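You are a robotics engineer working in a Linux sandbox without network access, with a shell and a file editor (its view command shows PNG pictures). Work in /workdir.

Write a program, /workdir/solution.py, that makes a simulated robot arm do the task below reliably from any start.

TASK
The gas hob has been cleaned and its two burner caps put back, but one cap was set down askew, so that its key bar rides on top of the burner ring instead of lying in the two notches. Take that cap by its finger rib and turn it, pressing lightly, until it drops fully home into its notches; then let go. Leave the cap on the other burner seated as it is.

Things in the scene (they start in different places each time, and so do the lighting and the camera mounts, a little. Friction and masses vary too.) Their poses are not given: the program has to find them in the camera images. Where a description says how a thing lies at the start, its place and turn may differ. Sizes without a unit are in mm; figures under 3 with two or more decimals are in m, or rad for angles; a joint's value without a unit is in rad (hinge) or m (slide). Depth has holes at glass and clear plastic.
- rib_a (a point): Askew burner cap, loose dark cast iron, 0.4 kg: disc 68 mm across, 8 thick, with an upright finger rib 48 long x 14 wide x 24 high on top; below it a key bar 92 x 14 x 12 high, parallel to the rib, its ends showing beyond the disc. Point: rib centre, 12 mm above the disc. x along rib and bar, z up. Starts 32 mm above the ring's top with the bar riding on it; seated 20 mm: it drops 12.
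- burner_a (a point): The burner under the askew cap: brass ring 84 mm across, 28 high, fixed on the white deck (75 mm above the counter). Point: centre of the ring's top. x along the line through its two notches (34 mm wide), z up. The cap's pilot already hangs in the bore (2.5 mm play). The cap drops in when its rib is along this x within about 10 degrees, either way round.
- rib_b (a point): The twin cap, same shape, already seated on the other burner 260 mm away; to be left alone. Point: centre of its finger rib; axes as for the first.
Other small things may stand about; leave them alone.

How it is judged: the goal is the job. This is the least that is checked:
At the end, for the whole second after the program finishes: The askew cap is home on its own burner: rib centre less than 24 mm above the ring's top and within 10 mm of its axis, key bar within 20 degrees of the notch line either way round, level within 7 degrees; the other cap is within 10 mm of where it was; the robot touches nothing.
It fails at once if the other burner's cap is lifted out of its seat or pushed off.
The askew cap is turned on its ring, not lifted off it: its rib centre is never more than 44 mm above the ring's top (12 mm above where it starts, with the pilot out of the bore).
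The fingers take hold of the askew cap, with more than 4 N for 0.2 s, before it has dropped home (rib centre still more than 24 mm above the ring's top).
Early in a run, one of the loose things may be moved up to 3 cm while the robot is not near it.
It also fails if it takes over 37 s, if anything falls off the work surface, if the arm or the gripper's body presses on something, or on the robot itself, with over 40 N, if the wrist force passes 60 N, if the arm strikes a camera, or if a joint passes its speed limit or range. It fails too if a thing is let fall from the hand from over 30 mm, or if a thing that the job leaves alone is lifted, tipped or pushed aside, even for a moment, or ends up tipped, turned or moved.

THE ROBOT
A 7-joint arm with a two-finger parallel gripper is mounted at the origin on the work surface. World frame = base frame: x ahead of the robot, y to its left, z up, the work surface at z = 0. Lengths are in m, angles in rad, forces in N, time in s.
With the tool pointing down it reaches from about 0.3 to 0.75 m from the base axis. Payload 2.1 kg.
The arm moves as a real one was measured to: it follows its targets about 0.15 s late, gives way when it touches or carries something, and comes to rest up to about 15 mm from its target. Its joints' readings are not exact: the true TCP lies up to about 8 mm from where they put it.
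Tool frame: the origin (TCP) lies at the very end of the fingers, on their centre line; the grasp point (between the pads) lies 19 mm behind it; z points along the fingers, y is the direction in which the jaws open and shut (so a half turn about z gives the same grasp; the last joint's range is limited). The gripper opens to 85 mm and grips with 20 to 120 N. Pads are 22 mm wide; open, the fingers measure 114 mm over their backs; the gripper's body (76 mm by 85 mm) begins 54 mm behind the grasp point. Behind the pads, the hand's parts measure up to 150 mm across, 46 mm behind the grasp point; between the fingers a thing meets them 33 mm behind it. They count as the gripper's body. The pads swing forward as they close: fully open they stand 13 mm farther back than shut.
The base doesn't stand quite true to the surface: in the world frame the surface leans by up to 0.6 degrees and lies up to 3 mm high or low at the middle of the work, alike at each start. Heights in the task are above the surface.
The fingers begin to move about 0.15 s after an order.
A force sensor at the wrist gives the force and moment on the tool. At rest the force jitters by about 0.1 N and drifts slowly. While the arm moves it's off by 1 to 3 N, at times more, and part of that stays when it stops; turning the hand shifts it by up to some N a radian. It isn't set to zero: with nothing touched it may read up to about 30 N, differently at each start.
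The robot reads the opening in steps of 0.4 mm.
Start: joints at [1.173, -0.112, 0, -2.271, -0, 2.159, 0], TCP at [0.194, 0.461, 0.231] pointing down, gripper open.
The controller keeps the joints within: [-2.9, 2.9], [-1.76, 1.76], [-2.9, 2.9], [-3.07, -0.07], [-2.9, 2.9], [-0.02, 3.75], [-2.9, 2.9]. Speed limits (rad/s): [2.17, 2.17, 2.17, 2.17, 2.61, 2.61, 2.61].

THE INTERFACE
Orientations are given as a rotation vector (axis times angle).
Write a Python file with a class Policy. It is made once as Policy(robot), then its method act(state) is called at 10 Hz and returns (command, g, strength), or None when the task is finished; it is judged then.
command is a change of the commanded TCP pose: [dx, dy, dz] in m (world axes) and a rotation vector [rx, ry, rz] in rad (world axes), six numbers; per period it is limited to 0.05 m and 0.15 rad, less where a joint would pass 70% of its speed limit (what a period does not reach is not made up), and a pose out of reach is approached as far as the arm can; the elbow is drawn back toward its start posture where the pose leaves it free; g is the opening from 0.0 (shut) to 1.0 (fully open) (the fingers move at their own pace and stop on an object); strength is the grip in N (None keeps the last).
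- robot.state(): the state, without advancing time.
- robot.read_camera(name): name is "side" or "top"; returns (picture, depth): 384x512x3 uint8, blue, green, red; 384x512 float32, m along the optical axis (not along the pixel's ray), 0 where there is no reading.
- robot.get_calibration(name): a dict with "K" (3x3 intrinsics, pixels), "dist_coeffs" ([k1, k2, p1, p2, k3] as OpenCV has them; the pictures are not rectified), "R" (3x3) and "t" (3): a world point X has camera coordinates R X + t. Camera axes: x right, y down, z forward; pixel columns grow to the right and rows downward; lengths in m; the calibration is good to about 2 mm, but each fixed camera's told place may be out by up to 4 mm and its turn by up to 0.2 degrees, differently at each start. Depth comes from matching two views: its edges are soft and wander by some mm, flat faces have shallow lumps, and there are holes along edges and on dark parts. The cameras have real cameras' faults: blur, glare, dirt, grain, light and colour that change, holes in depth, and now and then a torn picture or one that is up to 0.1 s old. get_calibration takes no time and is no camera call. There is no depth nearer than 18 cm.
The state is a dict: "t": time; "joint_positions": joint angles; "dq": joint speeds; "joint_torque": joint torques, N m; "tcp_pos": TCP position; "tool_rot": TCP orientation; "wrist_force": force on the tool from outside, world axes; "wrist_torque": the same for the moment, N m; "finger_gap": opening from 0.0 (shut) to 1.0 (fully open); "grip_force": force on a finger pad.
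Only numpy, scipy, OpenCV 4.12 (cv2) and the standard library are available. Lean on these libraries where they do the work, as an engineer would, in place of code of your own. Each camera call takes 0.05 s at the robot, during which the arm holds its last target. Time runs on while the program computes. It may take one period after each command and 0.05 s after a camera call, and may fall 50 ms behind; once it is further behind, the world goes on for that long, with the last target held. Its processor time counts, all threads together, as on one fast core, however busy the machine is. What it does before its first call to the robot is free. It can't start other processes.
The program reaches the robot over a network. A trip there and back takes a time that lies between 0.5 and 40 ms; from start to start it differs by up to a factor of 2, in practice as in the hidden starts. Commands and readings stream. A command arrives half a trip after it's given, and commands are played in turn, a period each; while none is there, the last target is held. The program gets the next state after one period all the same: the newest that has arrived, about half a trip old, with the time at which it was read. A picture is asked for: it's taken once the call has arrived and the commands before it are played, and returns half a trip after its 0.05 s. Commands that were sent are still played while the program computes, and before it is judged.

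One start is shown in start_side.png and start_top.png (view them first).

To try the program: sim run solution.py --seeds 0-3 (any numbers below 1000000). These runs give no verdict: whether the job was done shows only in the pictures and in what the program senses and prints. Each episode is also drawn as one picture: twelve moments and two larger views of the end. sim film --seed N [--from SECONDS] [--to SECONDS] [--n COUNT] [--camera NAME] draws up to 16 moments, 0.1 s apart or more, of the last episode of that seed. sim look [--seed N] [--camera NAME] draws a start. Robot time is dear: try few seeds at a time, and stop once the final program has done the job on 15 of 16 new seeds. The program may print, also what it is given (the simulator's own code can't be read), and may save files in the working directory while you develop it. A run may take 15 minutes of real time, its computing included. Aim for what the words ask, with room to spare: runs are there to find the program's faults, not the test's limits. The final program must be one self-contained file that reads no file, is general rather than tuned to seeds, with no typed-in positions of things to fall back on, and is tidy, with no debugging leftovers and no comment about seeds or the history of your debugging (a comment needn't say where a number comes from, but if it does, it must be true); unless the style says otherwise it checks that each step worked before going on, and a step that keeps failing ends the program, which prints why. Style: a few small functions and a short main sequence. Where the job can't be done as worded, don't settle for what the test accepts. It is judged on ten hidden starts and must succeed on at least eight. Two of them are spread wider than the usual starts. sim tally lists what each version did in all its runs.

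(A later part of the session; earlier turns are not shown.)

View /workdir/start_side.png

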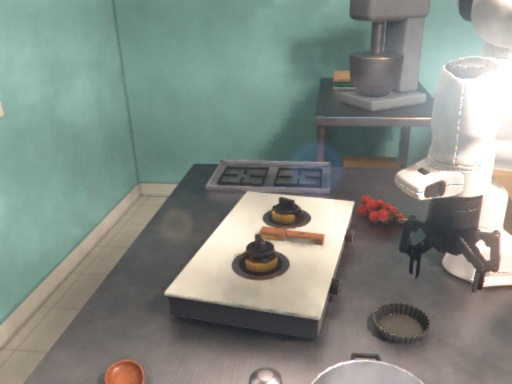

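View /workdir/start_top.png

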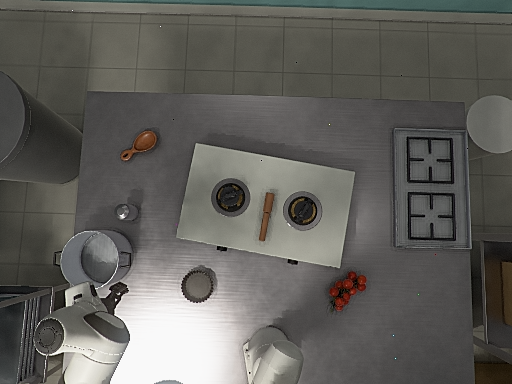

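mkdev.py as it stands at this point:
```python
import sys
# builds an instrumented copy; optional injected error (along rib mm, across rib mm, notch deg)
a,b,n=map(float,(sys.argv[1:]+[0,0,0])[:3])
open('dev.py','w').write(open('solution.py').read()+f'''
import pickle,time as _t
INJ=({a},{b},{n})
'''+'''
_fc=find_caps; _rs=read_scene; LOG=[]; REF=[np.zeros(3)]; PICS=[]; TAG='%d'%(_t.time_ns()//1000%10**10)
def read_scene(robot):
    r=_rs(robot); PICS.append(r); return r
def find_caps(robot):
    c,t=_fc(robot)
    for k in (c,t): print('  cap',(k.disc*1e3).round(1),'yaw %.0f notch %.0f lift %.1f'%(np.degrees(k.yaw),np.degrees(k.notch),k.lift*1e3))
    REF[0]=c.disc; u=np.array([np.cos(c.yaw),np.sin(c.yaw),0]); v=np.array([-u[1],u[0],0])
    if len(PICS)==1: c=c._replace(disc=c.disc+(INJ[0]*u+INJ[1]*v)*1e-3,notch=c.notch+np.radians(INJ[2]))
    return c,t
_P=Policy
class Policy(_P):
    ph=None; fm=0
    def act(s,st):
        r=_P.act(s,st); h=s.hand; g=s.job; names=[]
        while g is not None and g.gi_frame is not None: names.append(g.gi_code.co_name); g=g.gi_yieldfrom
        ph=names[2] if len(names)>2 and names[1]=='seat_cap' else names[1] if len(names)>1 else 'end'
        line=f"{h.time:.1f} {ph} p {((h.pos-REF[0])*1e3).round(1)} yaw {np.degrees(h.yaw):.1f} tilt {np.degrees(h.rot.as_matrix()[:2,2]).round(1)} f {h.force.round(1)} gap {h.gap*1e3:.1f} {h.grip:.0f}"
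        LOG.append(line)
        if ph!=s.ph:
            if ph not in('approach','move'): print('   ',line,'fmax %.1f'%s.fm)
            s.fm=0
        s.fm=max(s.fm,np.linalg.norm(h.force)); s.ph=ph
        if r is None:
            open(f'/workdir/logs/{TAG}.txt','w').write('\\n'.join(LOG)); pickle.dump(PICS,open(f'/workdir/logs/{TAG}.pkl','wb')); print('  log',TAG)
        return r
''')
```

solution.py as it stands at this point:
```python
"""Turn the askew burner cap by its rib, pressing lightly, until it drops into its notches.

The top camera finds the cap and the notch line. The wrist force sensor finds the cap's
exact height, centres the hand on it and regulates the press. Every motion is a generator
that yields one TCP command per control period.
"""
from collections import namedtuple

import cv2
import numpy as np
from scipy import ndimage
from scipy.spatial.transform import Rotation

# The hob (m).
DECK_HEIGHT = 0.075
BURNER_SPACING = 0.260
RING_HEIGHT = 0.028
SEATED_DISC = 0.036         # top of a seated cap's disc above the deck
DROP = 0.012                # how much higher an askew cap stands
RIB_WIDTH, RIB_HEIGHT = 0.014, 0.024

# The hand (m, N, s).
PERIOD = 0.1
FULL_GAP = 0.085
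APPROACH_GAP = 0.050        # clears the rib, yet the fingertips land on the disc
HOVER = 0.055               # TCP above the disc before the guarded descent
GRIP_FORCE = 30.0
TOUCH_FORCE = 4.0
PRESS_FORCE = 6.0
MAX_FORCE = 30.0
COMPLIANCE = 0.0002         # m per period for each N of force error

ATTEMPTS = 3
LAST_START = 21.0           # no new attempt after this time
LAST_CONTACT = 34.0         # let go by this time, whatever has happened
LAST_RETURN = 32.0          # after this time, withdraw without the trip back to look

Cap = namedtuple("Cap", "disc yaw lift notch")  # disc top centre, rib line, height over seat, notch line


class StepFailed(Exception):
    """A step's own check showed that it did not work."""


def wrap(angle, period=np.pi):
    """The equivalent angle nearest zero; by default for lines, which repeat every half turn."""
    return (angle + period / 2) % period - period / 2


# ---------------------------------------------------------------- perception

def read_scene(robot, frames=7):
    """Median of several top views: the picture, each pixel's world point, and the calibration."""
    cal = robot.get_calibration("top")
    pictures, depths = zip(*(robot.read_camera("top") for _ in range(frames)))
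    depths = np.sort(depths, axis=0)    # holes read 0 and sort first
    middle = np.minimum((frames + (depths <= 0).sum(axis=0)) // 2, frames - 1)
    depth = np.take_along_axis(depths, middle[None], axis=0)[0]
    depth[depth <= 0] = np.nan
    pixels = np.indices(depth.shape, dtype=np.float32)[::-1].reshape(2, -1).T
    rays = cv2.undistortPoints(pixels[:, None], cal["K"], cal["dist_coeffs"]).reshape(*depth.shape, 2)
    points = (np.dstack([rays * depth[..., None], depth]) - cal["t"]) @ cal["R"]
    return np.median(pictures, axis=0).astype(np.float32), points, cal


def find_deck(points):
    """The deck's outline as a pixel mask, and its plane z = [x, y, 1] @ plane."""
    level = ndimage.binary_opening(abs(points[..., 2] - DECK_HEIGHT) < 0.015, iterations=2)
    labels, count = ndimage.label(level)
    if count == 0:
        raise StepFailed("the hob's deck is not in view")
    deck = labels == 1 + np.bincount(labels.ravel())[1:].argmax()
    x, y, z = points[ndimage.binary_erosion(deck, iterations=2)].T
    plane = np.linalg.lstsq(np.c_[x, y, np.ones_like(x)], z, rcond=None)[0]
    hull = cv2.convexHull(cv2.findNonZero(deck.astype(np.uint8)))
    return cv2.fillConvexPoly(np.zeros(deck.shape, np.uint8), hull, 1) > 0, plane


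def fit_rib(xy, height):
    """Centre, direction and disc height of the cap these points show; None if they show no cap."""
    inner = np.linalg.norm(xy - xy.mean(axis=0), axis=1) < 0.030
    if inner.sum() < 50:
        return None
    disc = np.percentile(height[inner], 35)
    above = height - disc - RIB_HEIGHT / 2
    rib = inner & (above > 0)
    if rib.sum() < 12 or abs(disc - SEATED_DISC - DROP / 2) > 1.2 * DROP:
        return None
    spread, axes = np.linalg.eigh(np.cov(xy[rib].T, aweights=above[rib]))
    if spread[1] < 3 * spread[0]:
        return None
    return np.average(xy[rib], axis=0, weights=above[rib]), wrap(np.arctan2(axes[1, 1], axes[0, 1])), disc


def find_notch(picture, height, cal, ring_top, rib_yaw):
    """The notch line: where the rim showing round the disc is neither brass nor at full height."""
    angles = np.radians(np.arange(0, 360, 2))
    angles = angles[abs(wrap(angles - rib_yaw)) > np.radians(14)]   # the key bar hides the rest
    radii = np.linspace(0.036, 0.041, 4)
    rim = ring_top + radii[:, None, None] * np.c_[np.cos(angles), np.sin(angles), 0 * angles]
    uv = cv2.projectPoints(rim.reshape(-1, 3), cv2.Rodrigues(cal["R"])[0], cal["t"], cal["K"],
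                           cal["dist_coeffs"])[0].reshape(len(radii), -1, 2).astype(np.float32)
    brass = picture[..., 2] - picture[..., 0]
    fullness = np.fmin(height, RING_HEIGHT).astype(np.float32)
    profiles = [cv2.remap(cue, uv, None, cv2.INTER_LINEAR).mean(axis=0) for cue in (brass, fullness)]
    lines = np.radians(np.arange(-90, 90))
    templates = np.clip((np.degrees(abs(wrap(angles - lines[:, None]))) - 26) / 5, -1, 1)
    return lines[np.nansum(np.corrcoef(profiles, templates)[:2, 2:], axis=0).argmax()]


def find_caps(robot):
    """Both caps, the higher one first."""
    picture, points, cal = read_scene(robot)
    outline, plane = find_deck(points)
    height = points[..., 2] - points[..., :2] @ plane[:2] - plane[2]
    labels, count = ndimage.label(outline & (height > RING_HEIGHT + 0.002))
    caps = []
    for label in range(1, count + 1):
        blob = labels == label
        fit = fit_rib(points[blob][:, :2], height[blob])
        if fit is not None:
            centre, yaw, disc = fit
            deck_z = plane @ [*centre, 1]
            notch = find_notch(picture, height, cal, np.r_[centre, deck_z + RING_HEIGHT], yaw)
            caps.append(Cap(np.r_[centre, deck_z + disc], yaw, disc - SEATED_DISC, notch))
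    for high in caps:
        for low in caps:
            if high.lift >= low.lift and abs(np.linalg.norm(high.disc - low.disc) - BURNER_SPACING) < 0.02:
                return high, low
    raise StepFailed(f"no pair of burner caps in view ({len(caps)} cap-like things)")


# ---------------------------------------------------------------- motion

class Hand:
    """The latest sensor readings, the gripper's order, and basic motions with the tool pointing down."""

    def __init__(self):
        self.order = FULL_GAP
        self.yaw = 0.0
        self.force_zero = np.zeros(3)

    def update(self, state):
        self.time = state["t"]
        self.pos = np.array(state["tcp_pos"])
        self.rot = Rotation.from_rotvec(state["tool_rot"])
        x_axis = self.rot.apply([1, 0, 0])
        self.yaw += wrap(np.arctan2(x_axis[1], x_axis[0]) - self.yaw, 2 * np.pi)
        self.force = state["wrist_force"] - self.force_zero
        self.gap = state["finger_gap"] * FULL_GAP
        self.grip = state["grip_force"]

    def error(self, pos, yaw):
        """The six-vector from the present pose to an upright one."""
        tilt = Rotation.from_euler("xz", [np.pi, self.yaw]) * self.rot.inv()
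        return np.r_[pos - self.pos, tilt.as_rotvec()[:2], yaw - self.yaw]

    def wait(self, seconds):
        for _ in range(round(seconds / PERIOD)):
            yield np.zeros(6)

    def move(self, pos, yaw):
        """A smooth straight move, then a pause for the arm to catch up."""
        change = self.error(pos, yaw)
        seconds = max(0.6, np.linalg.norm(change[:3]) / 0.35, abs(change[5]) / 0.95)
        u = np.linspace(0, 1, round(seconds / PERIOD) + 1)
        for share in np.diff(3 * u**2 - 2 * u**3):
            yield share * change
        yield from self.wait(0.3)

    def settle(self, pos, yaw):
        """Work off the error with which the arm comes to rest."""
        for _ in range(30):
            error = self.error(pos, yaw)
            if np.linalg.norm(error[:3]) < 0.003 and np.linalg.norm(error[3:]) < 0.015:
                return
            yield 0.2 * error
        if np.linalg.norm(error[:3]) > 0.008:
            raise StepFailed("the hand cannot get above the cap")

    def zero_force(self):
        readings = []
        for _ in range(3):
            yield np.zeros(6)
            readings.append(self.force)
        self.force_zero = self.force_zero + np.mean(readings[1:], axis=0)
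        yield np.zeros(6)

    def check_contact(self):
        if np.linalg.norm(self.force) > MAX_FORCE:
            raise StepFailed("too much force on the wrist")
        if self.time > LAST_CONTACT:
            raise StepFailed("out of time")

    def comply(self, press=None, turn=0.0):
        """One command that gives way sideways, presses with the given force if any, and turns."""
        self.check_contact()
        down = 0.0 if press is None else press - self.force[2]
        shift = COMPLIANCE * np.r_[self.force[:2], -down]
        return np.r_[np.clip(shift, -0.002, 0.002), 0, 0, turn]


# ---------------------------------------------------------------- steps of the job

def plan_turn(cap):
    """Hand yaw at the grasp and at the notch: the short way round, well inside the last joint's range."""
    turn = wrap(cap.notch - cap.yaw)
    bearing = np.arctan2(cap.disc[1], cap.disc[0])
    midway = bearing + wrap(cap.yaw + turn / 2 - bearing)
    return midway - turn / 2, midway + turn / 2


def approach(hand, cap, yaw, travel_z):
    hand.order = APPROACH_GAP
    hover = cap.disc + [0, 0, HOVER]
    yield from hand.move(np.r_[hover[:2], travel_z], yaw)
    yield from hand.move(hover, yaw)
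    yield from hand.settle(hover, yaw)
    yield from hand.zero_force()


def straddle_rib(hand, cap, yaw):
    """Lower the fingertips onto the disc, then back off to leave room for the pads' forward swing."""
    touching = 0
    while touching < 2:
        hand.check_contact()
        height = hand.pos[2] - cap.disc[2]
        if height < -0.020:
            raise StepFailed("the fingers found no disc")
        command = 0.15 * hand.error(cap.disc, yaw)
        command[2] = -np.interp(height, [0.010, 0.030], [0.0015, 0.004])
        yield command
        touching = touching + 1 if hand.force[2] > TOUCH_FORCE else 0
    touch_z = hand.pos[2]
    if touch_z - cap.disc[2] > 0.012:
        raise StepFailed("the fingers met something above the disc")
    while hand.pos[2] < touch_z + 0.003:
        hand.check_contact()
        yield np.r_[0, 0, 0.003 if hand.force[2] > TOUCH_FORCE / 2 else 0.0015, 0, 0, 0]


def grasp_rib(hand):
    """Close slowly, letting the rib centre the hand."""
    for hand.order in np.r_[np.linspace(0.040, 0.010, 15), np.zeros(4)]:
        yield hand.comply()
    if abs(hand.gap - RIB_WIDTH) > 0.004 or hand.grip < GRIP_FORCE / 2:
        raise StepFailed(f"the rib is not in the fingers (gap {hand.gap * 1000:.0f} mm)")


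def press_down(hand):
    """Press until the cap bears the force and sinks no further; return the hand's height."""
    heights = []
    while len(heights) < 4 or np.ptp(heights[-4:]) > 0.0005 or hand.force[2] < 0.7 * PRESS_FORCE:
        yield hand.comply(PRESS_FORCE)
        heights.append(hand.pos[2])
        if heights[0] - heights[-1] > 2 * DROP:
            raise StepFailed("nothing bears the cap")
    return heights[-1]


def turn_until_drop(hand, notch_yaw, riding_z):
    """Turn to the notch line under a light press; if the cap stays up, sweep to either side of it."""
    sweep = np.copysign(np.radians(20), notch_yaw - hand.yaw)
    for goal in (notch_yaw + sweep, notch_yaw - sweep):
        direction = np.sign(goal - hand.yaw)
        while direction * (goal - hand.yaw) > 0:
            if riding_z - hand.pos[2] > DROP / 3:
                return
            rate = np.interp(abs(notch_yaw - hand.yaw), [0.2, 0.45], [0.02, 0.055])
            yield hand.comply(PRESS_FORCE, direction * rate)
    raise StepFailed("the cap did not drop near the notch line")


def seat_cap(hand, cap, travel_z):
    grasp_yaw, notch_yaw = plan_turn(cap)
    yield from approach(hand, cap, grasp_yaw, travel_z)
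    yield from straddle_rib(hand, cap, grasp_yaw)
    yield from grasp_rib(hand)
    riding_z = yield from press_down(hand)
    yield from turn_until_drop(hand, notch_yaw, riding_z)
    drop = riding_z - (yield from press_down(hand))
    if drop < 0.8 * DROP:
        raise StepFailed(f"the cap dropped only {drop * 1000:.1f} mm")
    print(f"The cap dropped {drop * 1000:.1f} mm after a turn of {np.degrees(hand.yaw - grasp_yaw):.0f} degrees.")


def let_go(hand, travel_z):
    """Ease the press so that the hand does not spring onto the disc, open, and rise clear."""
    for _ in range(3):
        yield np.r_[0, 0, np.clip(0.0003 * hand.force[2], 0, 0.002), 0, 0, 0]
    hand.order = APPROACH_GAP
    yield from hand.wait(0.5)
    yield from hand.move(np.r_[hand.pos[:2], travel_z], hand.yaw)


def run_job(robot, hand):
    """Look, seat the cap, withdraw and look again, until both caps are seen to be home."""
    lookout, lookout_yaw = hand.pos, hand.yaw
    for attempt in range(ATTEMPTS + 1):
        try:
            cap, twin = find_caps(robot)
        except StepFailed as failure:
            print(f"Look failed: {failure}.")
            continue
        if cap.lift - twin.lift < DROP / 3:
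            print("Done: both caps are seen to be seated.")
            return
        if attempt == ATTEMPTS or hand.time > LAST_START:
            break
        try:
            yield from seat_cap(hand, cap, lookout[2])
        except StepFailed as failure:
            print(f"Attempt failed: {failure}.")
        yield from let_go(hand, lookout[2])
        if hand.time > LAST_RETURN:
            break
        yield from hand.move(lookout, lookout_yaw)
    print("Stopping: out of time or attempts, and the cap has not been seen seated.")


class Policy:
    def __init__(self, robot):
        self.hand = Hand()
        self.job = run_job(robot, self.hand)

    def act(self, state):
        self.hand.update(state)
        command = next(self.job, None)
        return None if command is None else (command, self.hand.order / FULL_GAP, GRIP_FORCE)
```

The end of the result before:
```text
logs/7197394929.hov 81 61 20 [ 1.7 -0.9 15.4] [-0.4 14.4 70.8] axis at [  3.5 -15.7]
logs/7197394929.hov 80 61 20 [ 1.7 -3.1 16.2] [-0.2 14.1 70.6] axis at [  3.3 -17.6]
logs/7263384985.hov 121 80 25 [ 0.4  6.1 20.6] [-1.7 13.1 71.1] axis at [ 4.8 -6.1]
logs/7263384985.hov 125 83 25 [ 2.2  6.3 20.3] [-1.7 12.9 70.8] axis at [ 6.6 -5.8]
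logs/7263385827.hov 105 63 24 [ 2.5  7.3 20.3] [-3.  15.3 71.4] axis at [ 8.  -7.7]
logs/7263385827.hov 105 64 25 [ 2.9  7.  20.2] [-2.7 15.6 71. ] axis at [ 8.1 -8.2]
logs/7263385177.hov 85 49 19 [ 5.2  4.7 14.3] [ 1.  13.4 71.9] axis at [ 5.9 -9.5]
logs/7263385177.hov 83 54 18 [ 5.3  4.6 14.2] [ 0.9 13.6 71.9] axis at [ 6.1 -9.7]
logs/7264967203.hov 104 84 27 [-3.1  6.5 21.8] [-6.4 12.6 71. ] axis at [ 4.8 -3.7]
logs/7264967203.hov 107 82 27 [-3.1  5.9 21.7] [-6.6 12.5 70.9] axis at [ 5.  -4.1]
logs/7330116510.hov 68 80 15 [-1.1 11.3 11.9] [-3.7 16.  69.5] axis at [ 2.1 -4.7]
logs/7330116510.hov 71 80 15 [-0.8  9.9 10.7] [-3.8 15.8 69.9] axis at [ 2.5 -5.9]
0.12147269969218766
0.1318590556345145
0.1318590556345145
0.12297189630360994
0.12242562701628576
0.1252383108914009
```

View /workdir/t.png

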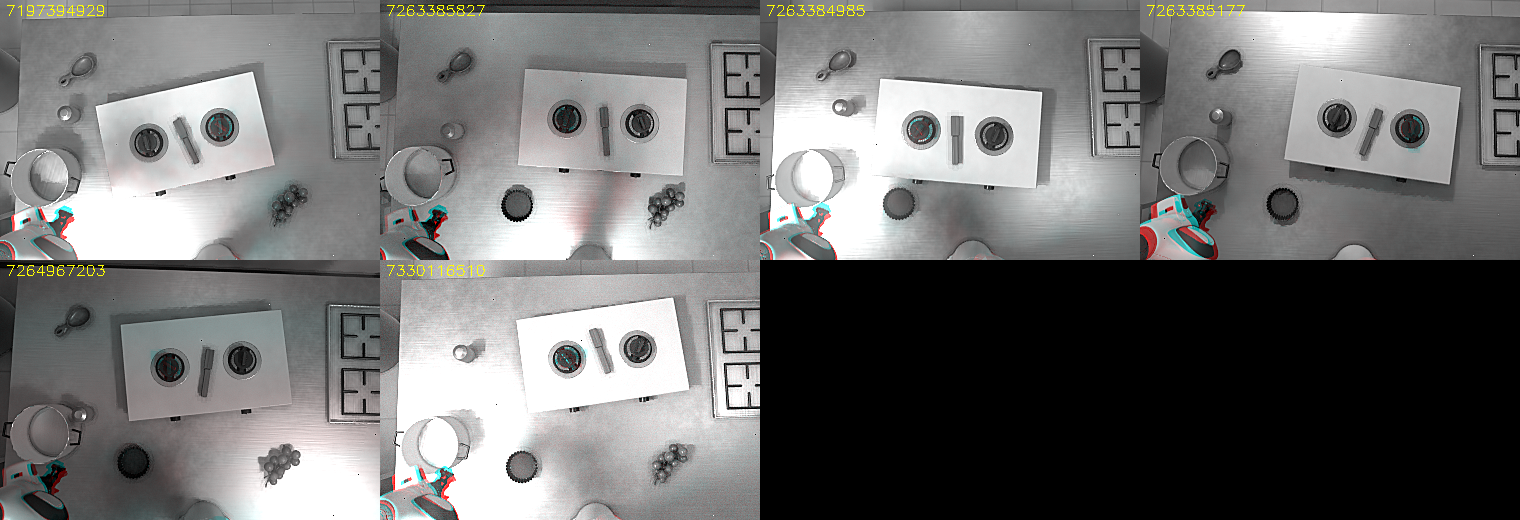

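```bash
cd /workdir; python3 - <<'E'
s=open('solution.py').read()
def rep(a,b):
    global s
    assert s.count(a)==1,a
    s=s.replace(a,b)
rep('''The top camera finds the cap and the notch line. The wrist force sensor finds the cap's
exact height, centres the hand on it and regulates the press. Every motion is a generator
that yields one TCP command per control period.''','''The top camera finds the cap and the notch line; the side camera lines the fingers up with
the rib. The wrist force sensor finds the cap's exact height and regulates the press.
Every motion is a generator that yields one TCP command per control period.''')
rep("HOVER = 0.055   ","HOVER = 0.062   ")
rep("GRIP_FORCE = 30.0","FINGER_FACE = 0.005         # how much more the shut fingertips bulge toward the side camera than the rib\nGRIP_FORCE = 30.0")
rep("LAST_RETURN = 32.0","LAST_RETURN = 30.0")
rep('''def read_scene(robot, frames=7):
    """Median of several top views: the picture, each pixel's world point, and the calibration."""
    cal = robot.get_calibration("top")
    pictures, depths = zip(*(robot.read_camera("top") for _ in range(frames)))''','''def read_scene(robot, camera, frames):
    """Median of several views: the picture, each pixel's world point, and the calibration."""
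    cal = robot.get_calibration(camera)
    pictures, depths = zip(*(robot.read_camera(camera) for _ in range(frames)))''')
rep("read_scene(robot)\n",'read_scene(robot, "top", 7)\n')
rep('''

# ---------------------------------------------------------------- motion
''','''

def find_rib_offset(robot, cap, tcp):
    """Level step from the shut fingertips to the rib below them, or None if either is not seen.

    Both are measured in one view, so the camera's and the arm's position errors cancel.
    """
    _, points, cal = read_scene(robot, "side", 3)
    column = points[np.linalg.norm(points[..., :2] - cap.disc[:2], axis=2) < 0.06]
    tips = column[abs(column[:, 2] - tcp[2] - 0.015) < 0.010]
    lower = column[abs(column[:, 2] - cap.disc[2] - RIB_HEIGHT / 2) < RIB_HEIGHT]
    if min(len(tips), len(lower)) < 20:
        return None
    rib = lower[lower[:, 2] > np.sort(lower[:, 2])[-10] - RIB_HEIGHT / 2]
    view = cal["R"][2, :2] / np.linalg.norm(cal["R"][2, :2])
    return (np.median(rib, axis=0) - np.median(tips, axis=0))[:2] - FINGER_FACE * view


# ---------------------------------------------------------------- motion
''')
rep('''def approach(hand, cap, yaw, travel_z):
    hand.order = APPROACH_GAP
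    hover = cap.disc + [0, 0, HOVER]
    yield from hand.move(np.r_[hover[:2], travel_z], yaw)
    yield from hand.move(hover, yaw)
    yield from hand.settle(hover, yaw)
    yield from hand.zero_force()


def straddle_rib(hand, cap, yaw):''','''def approach(robot, hand, cap, yaw, travel_z):
    """Hover over the rib and open the fingers; return the disc's place as the arm reads it."""
    hand.order = 0.0
    hover = cap.disc + [0, 0, HOVER]
    yield from hand.move(np.r_[hover[:2], travel_z], yaw)
    yield from hand.move(hover, yaw)
    yield from hand.wait(0.2)
    offset = find_rib_offset(robot, cap, hand.pos)
    if offset is None:
        print("The side camera cannot see the fingers and rib; going by the top camera and touch.")
    else:
        hover[:2] = hand.pos[:2] + offset
    hand.order = APPROACH_GAP
    yield from hand.settle(hover, yaw)
    yield from hand.zero_force()
    return np.r_[hover[:2], cap.disc[2]]


def straddle_rib(hand, disc, yaw):''')
rep("height = hand.pos[2] - cap.disc[2]","height = hand.pos[2] - disc[2]")
rep("hand.error(cap.disc, yaw)","hand.error(disc, yaw)")
rep("touch_z - cap.disc[2]","touch_z - disc[2]")
rep('''                return
            rate''','''                return
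            if hand.pos[2] - riding_z > DROP / 2:
                raise StepFailed("the cap is riding up")
            rate''')
rep("def seat_cap(hand,","def seat_cap(robot, hand,")
rep("seat_cap(hand,","seat_cap(robot, hand,")
rep('''    yield from approach(hand, cap, grasp_yaw, travel_z)
    yield from straddle_rib(hand, cap, grasp_yaw)''','''    disc = yield from approach(robot, hand, cap, grasp_yaw, travel_z)
    yield from straddle_rib(hand, disc, grasp_yaw)''')
rep("if drop < 0.8 * DROP:","if drop < cap.lift - DROP / 4:")
open('solution.py','w').write(s)
m=open('mkdev.py').read()
m=m.replace('''def read_scene(robot):
    r=_rs(robot); PICS.append(r); return r''','''def read_scene(robot,c,n):
    r=_rs(robot,c,n)
    if c=='top': PICS.append(r)
    return r
_fo=find_rib_offset
def find_rib_offset(robot,cap,tcp):
    o=_fo(robot,cap,tcp); print('  side: axis at',None if o is None else ((tcp[:2]+o-REF[0][:2])*1e3).round(1)); return o''')
open('mkdev.py','w').write(m)
E
python3 mkdev.py; sim run dev.py --seeds 1-1
python3 mkdev.py 15 -25 -28; sim run dev.py --seeds 10-11
python3 mkdev.py 0 0 55; sim run dev.py --seeds 12-12
```

```text
seed 1: ran (18.71 s)
  peaks (forces smoothed over 0.04 s; joint_speed as a share of its limit): {'wrist_N': 6.74, 'joint_speed': 0.33}
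  printed:
      cap [493.7 -18.1 121.7] yaw 51 notch 7 lift 11.6
      cap [441.7 234.4 112.3] yaw 18 notch 14 lift -0.1
      side: axis at [  4.1 -14.4]
        4.9 straddle_rib p [  3.4 -13.1  63.9] yaw 51.5 tilt [0.  0.1] f [-0.1  0.3  0.1] gap 50.0 0 fmax 17.5
        8.1 grasp_rib p [  6.1 -13.9   1.4] yaw 51.5 tilt [0.5 0.1] f [-0.7  1.   0.4] gap 50.0 0 fmax 7.1
        10.0 press_down p [  7.6 -13.3   4.9] yaw 51.5 tilt [0.9 0.3] f [-0.2  0.  -1.5] gap 13.3 30 fmax 2.3
        10.9 turn_until_drop p [  7.5 -13.3   4.7] yaw 51.5 tilt [0.9 0.3] f [ 0.3 -0.   4.3] gap 13.3 31 fmax 3.5
        12.5 press_down p [  5.  -12.6  -0.7] yaw 14.2 tilt [0.6 0.3] f [ 0.2 -1.8 -2.2] gap 13.3 30 fmax 7.0
    The cap dropped 11.7 mm after a turn of -40 degrees.
        13.2 let_go p [  4.8 -12.1  -7. ] yaw 11.6 tilt [0.4 0.3] f [-2.3  0.1  4.6] gap 13.3 31 fmax 4.0
      cap [441.5 234.3 113.3] yaw 16 notch 14 lift 0.8
      cap [493.  -17.9 109.4] yaw 10 notch 5 lift -0.7
    Done: both caps are seen to be seated.
        16.9 end p [-251.5  224.3  110.9] yaw 66.9 tilt [-1.   0.1] f [ 0.5  0.4 -0.5] gap 50.0 0 fmax 4.2
      log 7495900138
seed 1 drawn, picture: /workdir/pics/film_20_1.png
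1 run
seed 10: ran (19.58 s)
  peaks (forces smoothed over 0.04 s; joint_speed as a share of its limit): {'wrist_N': 6.43, 'joint_speed': 0.4}
  printed:
      cap [513.9 -90.  119.3] yaw 65 notch 13 lift 12.2
      cap [554.7 167.9 109.9] yaw -27 notch -20 lift 0.2
      side: axis at [ 4.3 -1.7]
        5.4 straddle_rib p [ 2.9  0.1 63. ] yaw 65.2 tilt [0.4 0.4] f [ 0.3 -0.1 -0. ] gap 50.0 0 fmax 33.4
        8.5 grasp_rib p [ 6.3 -1.8  3.6] yaw 64.9 tilt [ 0.5 -0.1] f [ 0.5 -0.3 -0.2] gap 50.0 0 fmax 6.5
        10.4 press_down p [ 7.8 -1.7  7.1] yaw 64.7 tilt [0.9 0.2] f [-0.1  0.2 -1.6] gap 13.3 30 fmax 7.6
        11.4 turn_until_drop p [ 7.6 -1.7  6.9] yaw 64.7 tilt [0.9 0.2] f [ 0.3 -0.2  4.3] gap 13.3 31 fmax 3.8
        13.0 press_down p [ 4.7 -1.6  0. ] yaw 21.2 tilt [ 0.  -0.3] f [ 2.9 -0.5 -4.7] gap 13.3 30 fmax 6.7
    The cap dropped 11.6 mm after a turn of -50 degrees.
        13.9 let_go p [ 5.8 -0.5 -4.7] yaw 14.3 tilt [-0.1 -0.3] f [-0.7  1.2  4.6] gap 13.3 31 fmax 5.5
      cap [515.3 -86.7 107.6] yaw 13 notch 14 lift 0.5
      cap [553.7 169.  109.6] yaw -26 notch -20 lift -0.1
    Done: both caps are seen to be seated.
        17.7 end p [-321.6  536.   116.7] yaw 67.2 tilt [-1.3 -0.1] f [-0.5  0.  -0.2] gap 50.0 0 fmax 5.6
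      log 7559036712
seed 11: ran (24.02 s)
  peaks (forces smoothed over 0.04 s; joint_speed as a share of its limit): {'wrist_N': 7.47, 'joint_speed': 0.33}
  printed:
      cap [502.1  26.4 122.2] yaw 73 notch -36 lift 11.3
      cap [ 449.4 -227.4  109.6] yaw -7 notch -10 lift 0.6
      side: axis at [5.7 0.4]
        7.4 straddle_rib p [ 4.1  1.4 62.8] yaw -107.9 tilt [0.3 0.3] f [ 0.1 -0.   0. ] gap 50.0 0 fmax 19.7
        10.7 grasp_rib p [7.7 0.3 1.5] yaw -107.3 tilt [ 0.5 -0.1] f [-0.1 -0.   0.4] gap 50.0 0 fmax 7.9
        12.6 press_down p [ 9.6 -0.4  5.8] yaw -107.4 tilt [ 1. -0.] f [ 0.  -0.1 -1.7] gap 13.3 30 fmax 3.0
        13.5 turn_until_drop p [ 9.5 -0.4  5.6] yaw -107.3 tilt [ 1. -0.] f [-0.5  0.2  4.4] gap 13.3 31 fmax 4.0
        17.2 press_down p [ 6.  -2.1 -2. ] yaw -45.0 tilt [0.1 0.4] f [ 2.4  0.2 -4.3] gap 13.3 30 fmax 6.7
    The cap dropped 12.0 mm after a turn of 66 degrees.
        18.2 let_go p [ 5.2 -2.8 -6.4] yaw -41.3 tilt [-0.2  0.4] f [-1.2 -0.3  4.5] gap 13.3 31 fmax 8.8
      cap [ 450.6 -227.7  109.9] yaw -6 notch -10 lift 0.9
      cap [500.4  25.7 110.8] yaw -42 notch -36 lift -0.0
    Done: both caps are seen to be seated.
        22.2 end p [-261.2  693.   114.2] yaw 66.3 tilt [-1.5  0.2] f [-0.2 -0.6  0.6] gap 50.0 0 fmax 4.5
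      log 7558857668
seed 10 drawn, picture: /workdir/pics/film_22_10.png
seed 11 drawn, picture: /workdir/pics/film_22_11.png
2 run
seed 12: ran (23.48 s)
  peaks (forces smoothed over 0.04 s; joint_speed as a share of its limit): {'wrist_N': 7.97, 'joint_speed': 0.3}
  printed:
      cap [562.4   9.3 120.4] yaw 50 notch -36 lift 11.9
      cap [600.3 267.5 110.8] yaw 2 notch -6 lift -0.4
      side: axis at [ 4.  -5.2]
        5.0 straddle_rib p [ 5.5 -2.6 63.5] yaw 49.7 tilt [-0.2  0.7] f [ 0.2 -0.4  0.2] gap 50.0 0 fmax 23.6
        8.1 grasp_rib p [ 6.2 -5.1  4.5] yaw 50.8 tilt [0.5 0.1] f [-0.5 -0.2  0.2] gap 50.0 0 fmax 7.4
        10.0 press_down p [ 7.7 -5.6  8.5] yaw 51.0 tilt [0.9 0.2] f [-0.  -0.1 -0.8] gap 13.3 31 fmax 7.7
        11.0 turn_until_drop p [ 7.5 -5.6  8.3] yaw 51.0 tilt [0.9 0.2] f [ 0.5 -0.1  4.3] gap 13.3 31 fmax 3.7
    Attempt failed: the cap did not drop near the notch line.
        17.9 let_go p [ 7.5 -6.7  8.3] yaw 39.4 tilt [ 0.9 -0.4] f [0.  0.1 4.7] gap 13.3 31 fmax 8.7
      cap [563.8   7.4 119.9] yaw 43 notch -38 lift 11.4
      cap [600.6 267.2 111. ] yaw 2 notch -5 lift -0.1
    Stopping: out of time or attempts, and the cap has not been seen seated.
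        21.6 end p [-372.9  445.1  107.2] yaw 69.0 tilt [-1.8  0. ] f [-0.4 -1.  -0.3] gap 50.0 0 fmax 3.9
      log 7626098007
seed 12 drawn, picture: /workdir/pics/film_23_12.png
1 run
```

```bash
cd /workdir; python3 - <<'E'
s=open('solution.py').read()
def rep(a,b):
    global s
    assert s.count(a)==1,a
    s=s.replace(a,b)
rep('''    """Turn to the notch line under a light press; if the cap stays up, sweep to either side of it."""
    sweep = np.copysign(np.radians(20), notch_yaw - hand.yaw)
    for goal in (notch_yaw + sweep, notch_yaw - sweep):
        direction = np.sign(goal - hand.yaw)
        while direction * (goal - hand.yaw) > 0:
''','''    """Turn under a light press, slowly near the notch line; search up to half a turn each way."""
    start = hand.yaw
    toward = np.copysign(1.0, notch_yaw - start)
    for direction in (toward, -toward):
        while direction * (hand.yaw - start) < np.pi and direction * hand.wrist < WRIST_RANGE:
''')
rep("the cap did not drop near the notch line","the cap did not drop at any angle")
rep("        self.force = state","        self.wrist = -state[\"joint_positions\"][6]   # the last joint, in the sense of yaw\n        self.force = state")
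rep("GRIP_FORCE = 30.0","WRIST_RANGE = 2.6           # the last joint's travel each way, less a margin\nGRIP_FORCE = 30.0")
rep("# The hand (m, N, s).","# The hand (m, rad, N, s).")
open('solution.py','w').write(s)
E
python3 mkdev.py 0 0 55; sim run dev.py --seeds 12-12
python3 mkdev.py 0 0 90; sim run dev.py --seeds 6-6
```

```text
seed 12: ran (22.28 s)
  peaks (forces smoothed over 0.04 s; joint_speed as a share of its limit): {'wrist_N': 7.97, 'joint_speed': 0.3}
  printed:
      cap [562.4   9.3 120.4] yaw 50 notch -36 lift 11.9
      cap [600.3 267.5 110.8] yaw 2 notch -6 lift -0.4
      side: axis at [ 4.  -5.2]
        5.0 straddle_rib p [ 5.5 -2.6 63.5] yaw 49.7 tilt [-0.2  0.7] f [ 0.2 -0.4  0.2] gap 50.0 0 fmax 23.6
        8.1 grasp_rib p [ 6.2 -5.1  4.5] yaw 50.8 tilt [0.5 0.1] f [-0.5 -0.2  0.2] gap 50.0 0 fmax 7.4
        10.0 press_down p [ 7.7 -5.6  8.5] yaw 51.0 tilt [0.9 0.2] f [-0.  -0.1 -0.8] gap 13.3 31 fmax 7.7
        11.0 turn_until_drop p [ 7.5 -5.6  8.3] yaw 51.0 tilt [0.9 0.2] f [ 0.5 -0.1  4.3] gap 13.3 31 fmax 3.7
        15.6 press_down p [ 5.1 -4.1  2.4] yaw -33.2 tilt [ 0.3 -0.7] f [ 0.7  0.1 -3.6] gap 13.3 30 fmax 8.7
    The cap dropped 11.3 mm after a turn of -90 degrees.
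        16.4 let_go p [ 4.5 -4.8 -3. ] yaw -40.2 tilt [-0.2 -0.8] f [-0.5  0.5  4.4] gap 13.3 31 fmax 4.9
      cap [561.5  10.7 108.5] yaw -38 notch -34 lift 0.1
      cap [600.6 267.2 111.1] yaw 0 notch -6 lift 0.0
    Done: both caps are seen to be seated.
        20.4 end p [-374.6  446.7  117. ] yaw 65.2 tilt [-0.4 -0.9] f [ 0.2 -0.3  0.4] gap 50.0 0 fmax 3.4
      log 7695255073
seed 12 drawn, picture: /workdir/pics/film_24_12.png
1 run
seed 6: ran (23.43 s)
  peaks (forces smoothed over 0.04 s; joint_speed as a share of its limit): {'wrist_N': 9.21, 'joint_speed': 0.7}
  printed:
      cap [523.9  82.3 121.3] yaw 25 notch -14 lift 12.1
      cap [ 512.4 -176.5  109.7] yaw 21 notch 20 lift 1.4
      side: axis at [ 8.  -3.2]
        4.9 straddle_rib p [ 6.1 -2.8 63.7] yaw 25.2 tilt [0.2 0.2] f [-0.   0.  -0.2] gap 50.0 0 fmax 27.2
        8.0 grasp_rib p [ 9.9 -1.9  3.5] yaw 25.2 tilt [0.5 0.3] f [-0.2 -0.2  0. ] gap 50.0 0 fmax 6.9
        9.9 press_down p [11.1 -1.2  6.8] yaw 25.2 tilt [0.8 0.6] f [ 0.3 -0.1 -2. ] gap 13.3 30 fmax 2.4
        10.8 turn_until_drop p [11.  -1.2  6.6] yaw 25.1 tilt [0.7 0.7] f [-0.3 -0.2  4.2] gap 13.3 31 fmax 4.1
        17.2 press_down p [ 4.9 -1.   1.3] yaw 164.0 tilt [-0.7  0.3] f [ 5.5  0.5 -1.9] gap 13.3 30 fmax 9.2
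    The cap dropped 11.4 mm after a turn of 137 degrees.
        17.9 let_go p [ 5.7 -0.8 -4.8] yaw 162.3 tilt [-1.2  0.2] f [-0.7  0.6  4.2] gap 13.3 31 fmax 5.8
      cap [ 513.6 -175.8  108.5] yaw 23 notch 20 lift 0.3
      cap [522.1  83.2 109.5] yaw -20 notch -14 lift 0.3
    Done: both caps are seen to be seated.
        21.6 end p [-299.7  605.8  119.7] yaw 74.3 tilt [-1.   0.3] f [ 0.1 -0.1  0.2] gap 50.0 0 fmax 3.5
      log 7751867580
seed 6 drawn, picture: /workdir/pics/film_25_6.png
1 run
```

```bash
cd /workdir; sim run solution.py --seeds 100-107
```

```text
seed 100: ran (18.98 s, 0.07 s of it while the program computed)
  peaks (forces smoothed over 0.04 s; joint_speed as a share of its limit): {'wrist_N': 7.35, 'joint_speed': 0.3}
  printed:
    The cap dropped 11.7 mm after a turn of 42 degrees.
    Done: both caps are seen to be seated.
seed 101: ran (20.52 s, 0.05 s of it while the program computed)
  peaks (forces smoothed over 0.04 s; joint_speed as a share of its limit): {'wrist_N': 7.97, 'joint_speed': 0.4}
  printed:
    The cap dropped 11.2 mm after a turn of -71 degrees.
    Done: both caps are seen to be seated.
seed 102: ran (20.38 s)
  peaks (forces smoothed over 0.04 s; joint_speed as a share of its limit): {'wrist_N': 7.96, 'joint_speed': 0.39}
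  printed:
    The cap dropped 11.6 mm after a turn of 43 degrees.
    Done: both caps are seen to be seated.
seed 103: ran (19.28 s)
  peaks (forces smoothed over 0.04 s; joint_speed as a share of its limit): {'wrist_N': 7.1, 'joint_speed': 0.5}
  printed:
    The cap dropped 11.9 mm after a turn of -64 degrees.
    Done: both caps are seen to be seated.
seed 104: ran (20.26 s)
  peaks (forces smoothed over 0.04 s; joint_speed as a share of its limit): {'wrist_N': 8.52, 'joint_speed': 0.5}
  printed:
    The cap dropped 11.4 mm after a turn of -74 degrees.
    Done: both caps are seen to be seated.
seed 105: ran (21.0 s)
  peaks (forces smoothed over 0.04 s; joint_speed as a share of its limit): {'wrist_N': 9.83, 'joint_speed': 0.53}
  printed:
    The cap dropped 11.3 mm after a turn of -72 degrees.
    Done: both caps are seen to be seated.
seed 106: ran (20.29 s)
  peaks (forces smoothed over 0.04 s; joint_speed as a share of its limit): {'wrist_N': 7.88, 'joint_speed': 0.39}
  printed:
    The cap dropped 11.7 mm after a turn of -47 degrees.
    Done: both caps are seen to be seated.
seed 107: ran (22.72 s)
  peaks (forces smoothed over 0.04 s; joint_speed as a share of its limit): {'wrist_N': 8.4, 'joint_speed': 0.37}
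  printed:
    The cap dropped 11.4 mm after a turn of -65 degrees.
    Done: both caps are seen to be seated.
seed 100 drawn, picture: /workdir/pics/film_33_100.png
seed 101 drawn, picture: /workdir/pics/film_33_101.png
seed 102 drawn, picture: /workdir/pics/film_33_102.png
seed 103 drawn, picture: /workdir/pics/film_33_103.png
seed 104 drawn, picture: /workdir/pics/film_33_104.png
seed 105 drawn, picture: /workdir/pics/film_33_105.png
seed 106 drawn, picture: /workdir/pics/film_33_106.png
seed 107 drawn, picture: /workdir/pics/film_33_107.png
8 run
```

```bash
cd /workdir; sim run solution.py --seeds 108-115 | grep -v drawn; sim tally; python3 - <<'E'
import cv2,glob,numpy as np
o=[]
for s in range(100,116):
    im=cv2.imread(glob.glob(f'/workdir/pics/film_*_{s}.png')[0])[675:,600:][160:380,150:470]
    im=cv2.resize(im,None,fx=1.5,fy=1.5,interpolation=cv2.INTER_CUBIC); cv2.putText(im,str(s),(5,20),0,.7,(0,255,255),2); o.append(im)
cv2.imwrite('t.png',np.vstack([np.hstack(o[i:i+4]) for i in range(0,16,4)]))
E
```

View /workdir/t.png

```text
seed 108: ran (21.87 s)
  peaks (forces smoothed over 0.04 s; joint_speed as a share of its limit): {'wrist_N': 7.57, 'joint_speed': 0.56}
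  printed:
    The cap dropped 11.6 mm after a turn of -70 degrees.
    Done: both caps are seen to be seated.
seed 109: ran (20.77 s)
  peaks (forces smoothed over 0.04 s; joint_speed as a share of its limit): {'wrist_N': 9.65, 'joint_speed': 0.45}
  printed:
    The cap dropped 11.8 mm after a turn of 51 degrees.
    Done: both caps are seen to be seated.
seed 110: ran (20.12 s)
  peaks (forces smoothed over 0.04 s; joint_speed as a share of its limit): {'wrist_N': 7.4, 'joint_speed': 0.55}
  printed:
    The cap dropped 11.7 mm after a turn of -78 degrees.
    Done: both caps are seen to be seated.
seed 111: ran (18.38 s)
  peaks (forces smoothed over 0.04 s; joint_speed as a share of its limit): {'wrist_N': 7.43, 'joint_speed': 0.62}
  printed:
    The cap dropped 11.7 mm after a turn of -61 degrees.
    Done: both caps are seen to be seated.
seed 112: ran (20.59 s)
  peaks (forces smoothed over 0.04 s; joint_speed as a share of its limit): {'wrist_N': 7.9, 'joint_speed': 0.49}
  printed:
    The cap dropped 11.3 mm after a turn of -61 degrees.
    Done: both caps are seen to be seated.
seed 113: ran (21.73 s)
  peaks (forces smoothed over 0.04 s; joint_speed as a share of its limit): {'wrist_N': 7.71, 'joint_speed': 0.47}
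  printed:
    The cap dropped 11.5 mm after a turn of 78 degrees.
    Done: both caps are seen to be seated.
seed 114: ran (20.39 s)
  peaks (forces smoothed over 0.04 s; joint_speed as a share of its limit): {'wrist_N': 7.12, 'joint_speed': 0.36}
  printed:
    The cap dropped 11.5 mm after a turn of 56 degrees.
    Done: both caps are seen to be seated.
seed 115: ran (22.37 s)
  peaks (forces smoothed over 0.04 s; joint_speed as a share of its limit): {'wrist_N': 7.93, 'joint_speed': 0.35}
  printed:
    The cap dropped 11.6 mm after a turn of 73 degrees.
    Done: both caps are seen to be seated.
8 run
version 1, cap.py: 8 runs, on seeds 0-7; peak wrist force 0 N, highest fall 0 mm, largest shift of a thing to be left alone 0 mm
version 2, exp.py: 1 runs, on seeds 0; peak wrist force 8 N, highest fall 0 mm, largest shift of a thing to be left alone 0 mm
version 3, dev.py: 4 runs, on seeds 1-4; peak wrist force 10 N, highest fall 0 mm, largest shift of a thing to be left alone 0 mm
version 4, dev.py: 6 runs, on seeds 1,5-9; peak wrist force 9 N, highest fall 0 mm, largest shift of a thing to be left alone 0 mm
version 5, dev.py: 1 runs, on seeds 1; peak wrist force 7 N, highest fall 0 mm, largest shift of a thing to be left alone 0 mm
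version 6, dev.py: 2 runs, on seeds 10-11; peak wrist force 8 N, highest fall 0 mm, largest shift of a thing to be left alone 0 mm
version 7, dev.py: 1 runs, on seeds 12; peak wrist force 8 N, highest fall 0 mm, largest shift of a thing to be left alone 0 mm
version 8, dev.py: 1 runs, on seeds 12; peak wrist force 8 N, highest fall 0 mm, largest shift of a thing to be left alone 0 mm
version 9, dev.py: 1 runs, on seeds 6; peak wrist force 9 N, highest fall 0 mm, largest shift of a thing to be left alone 0 mm
version 10, solution.py as it stands: 16 runs, on seeds 100-115; peak wrist force 10 N, highest fall 0 mm, largest shift of a thing to be left alone 0 mm
```

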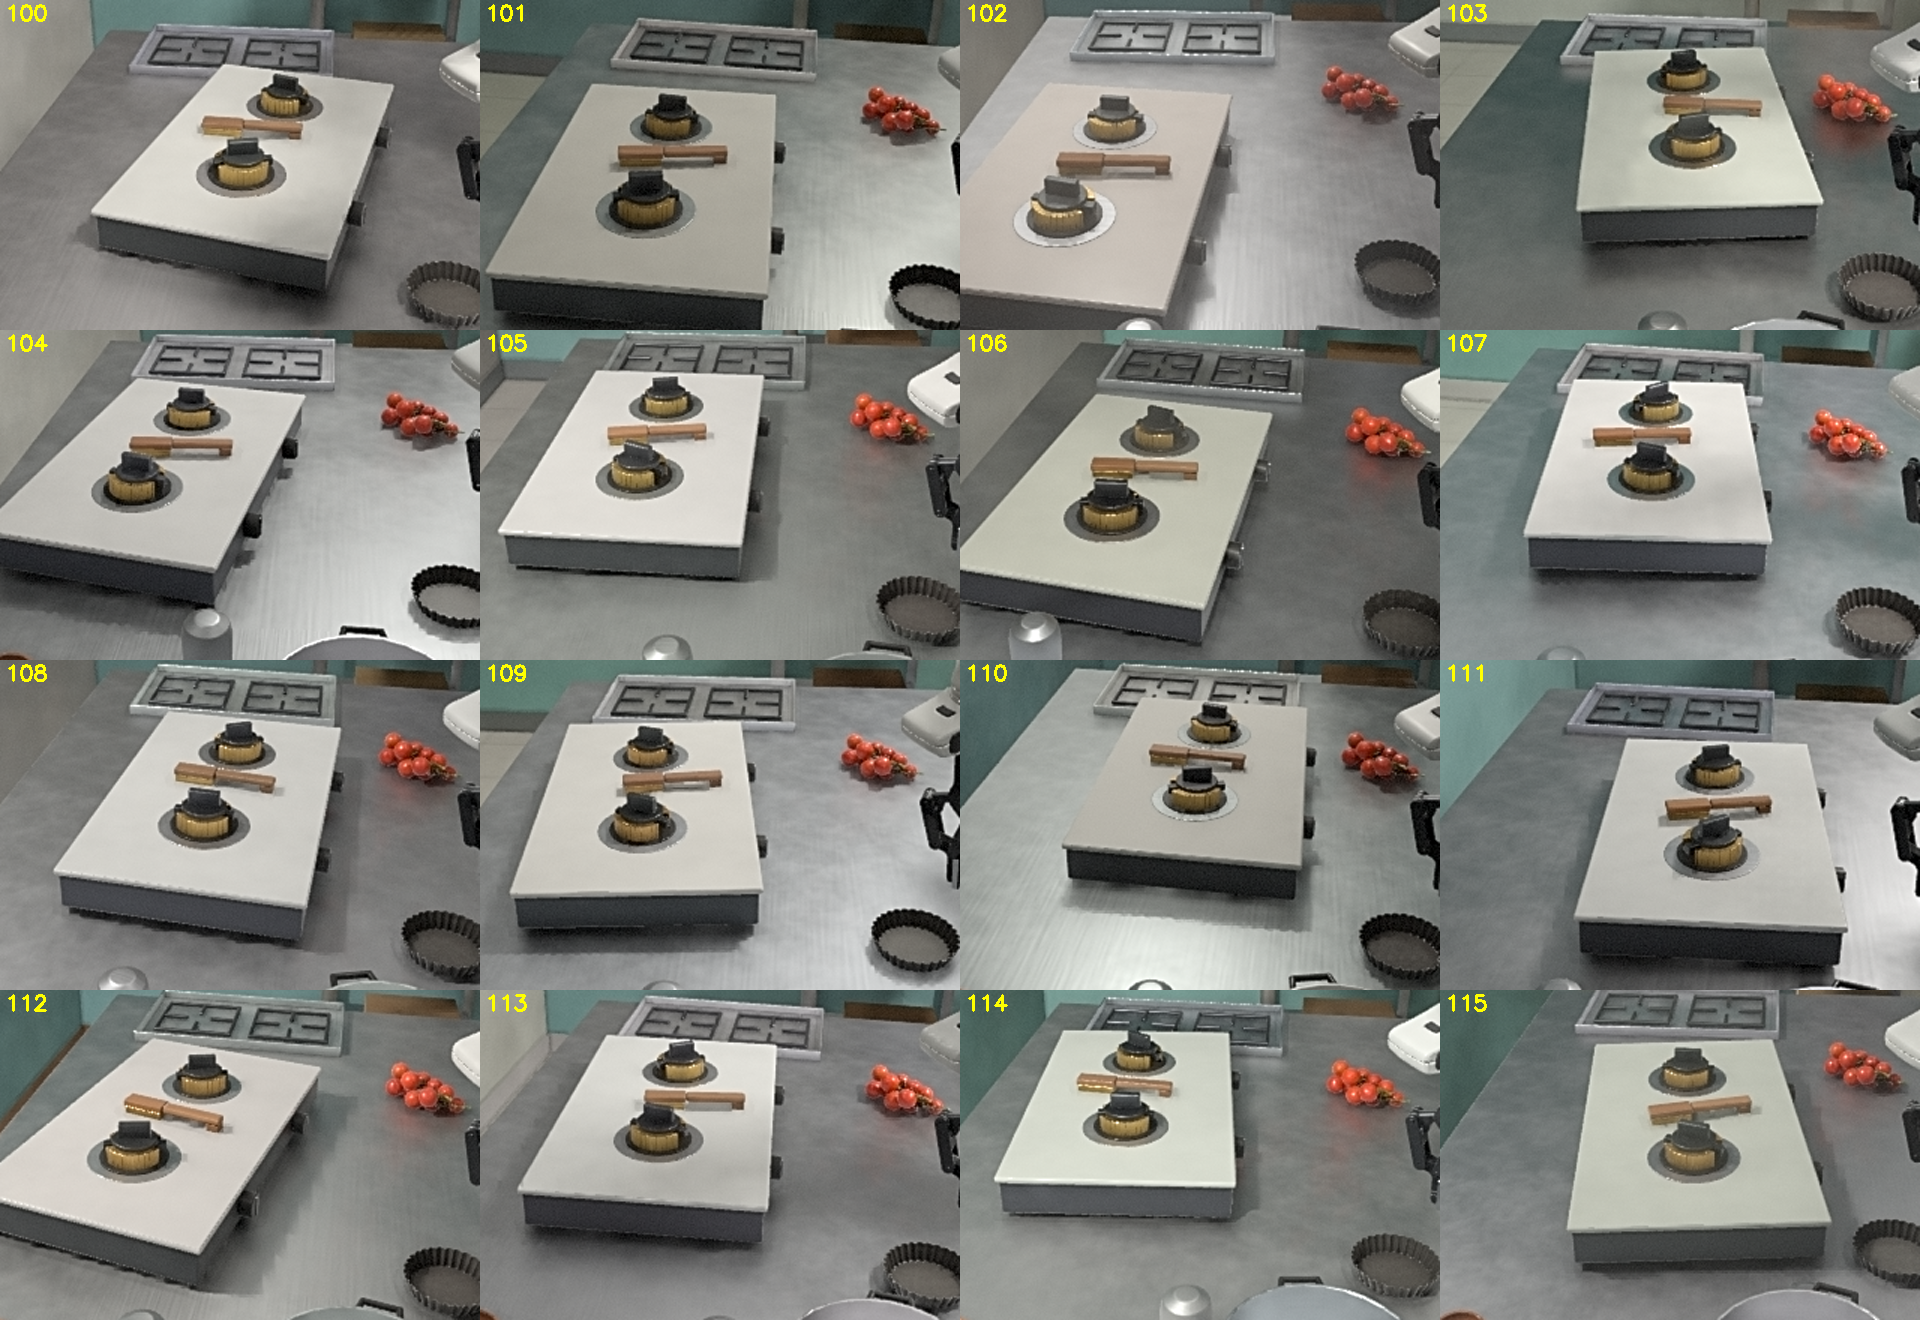

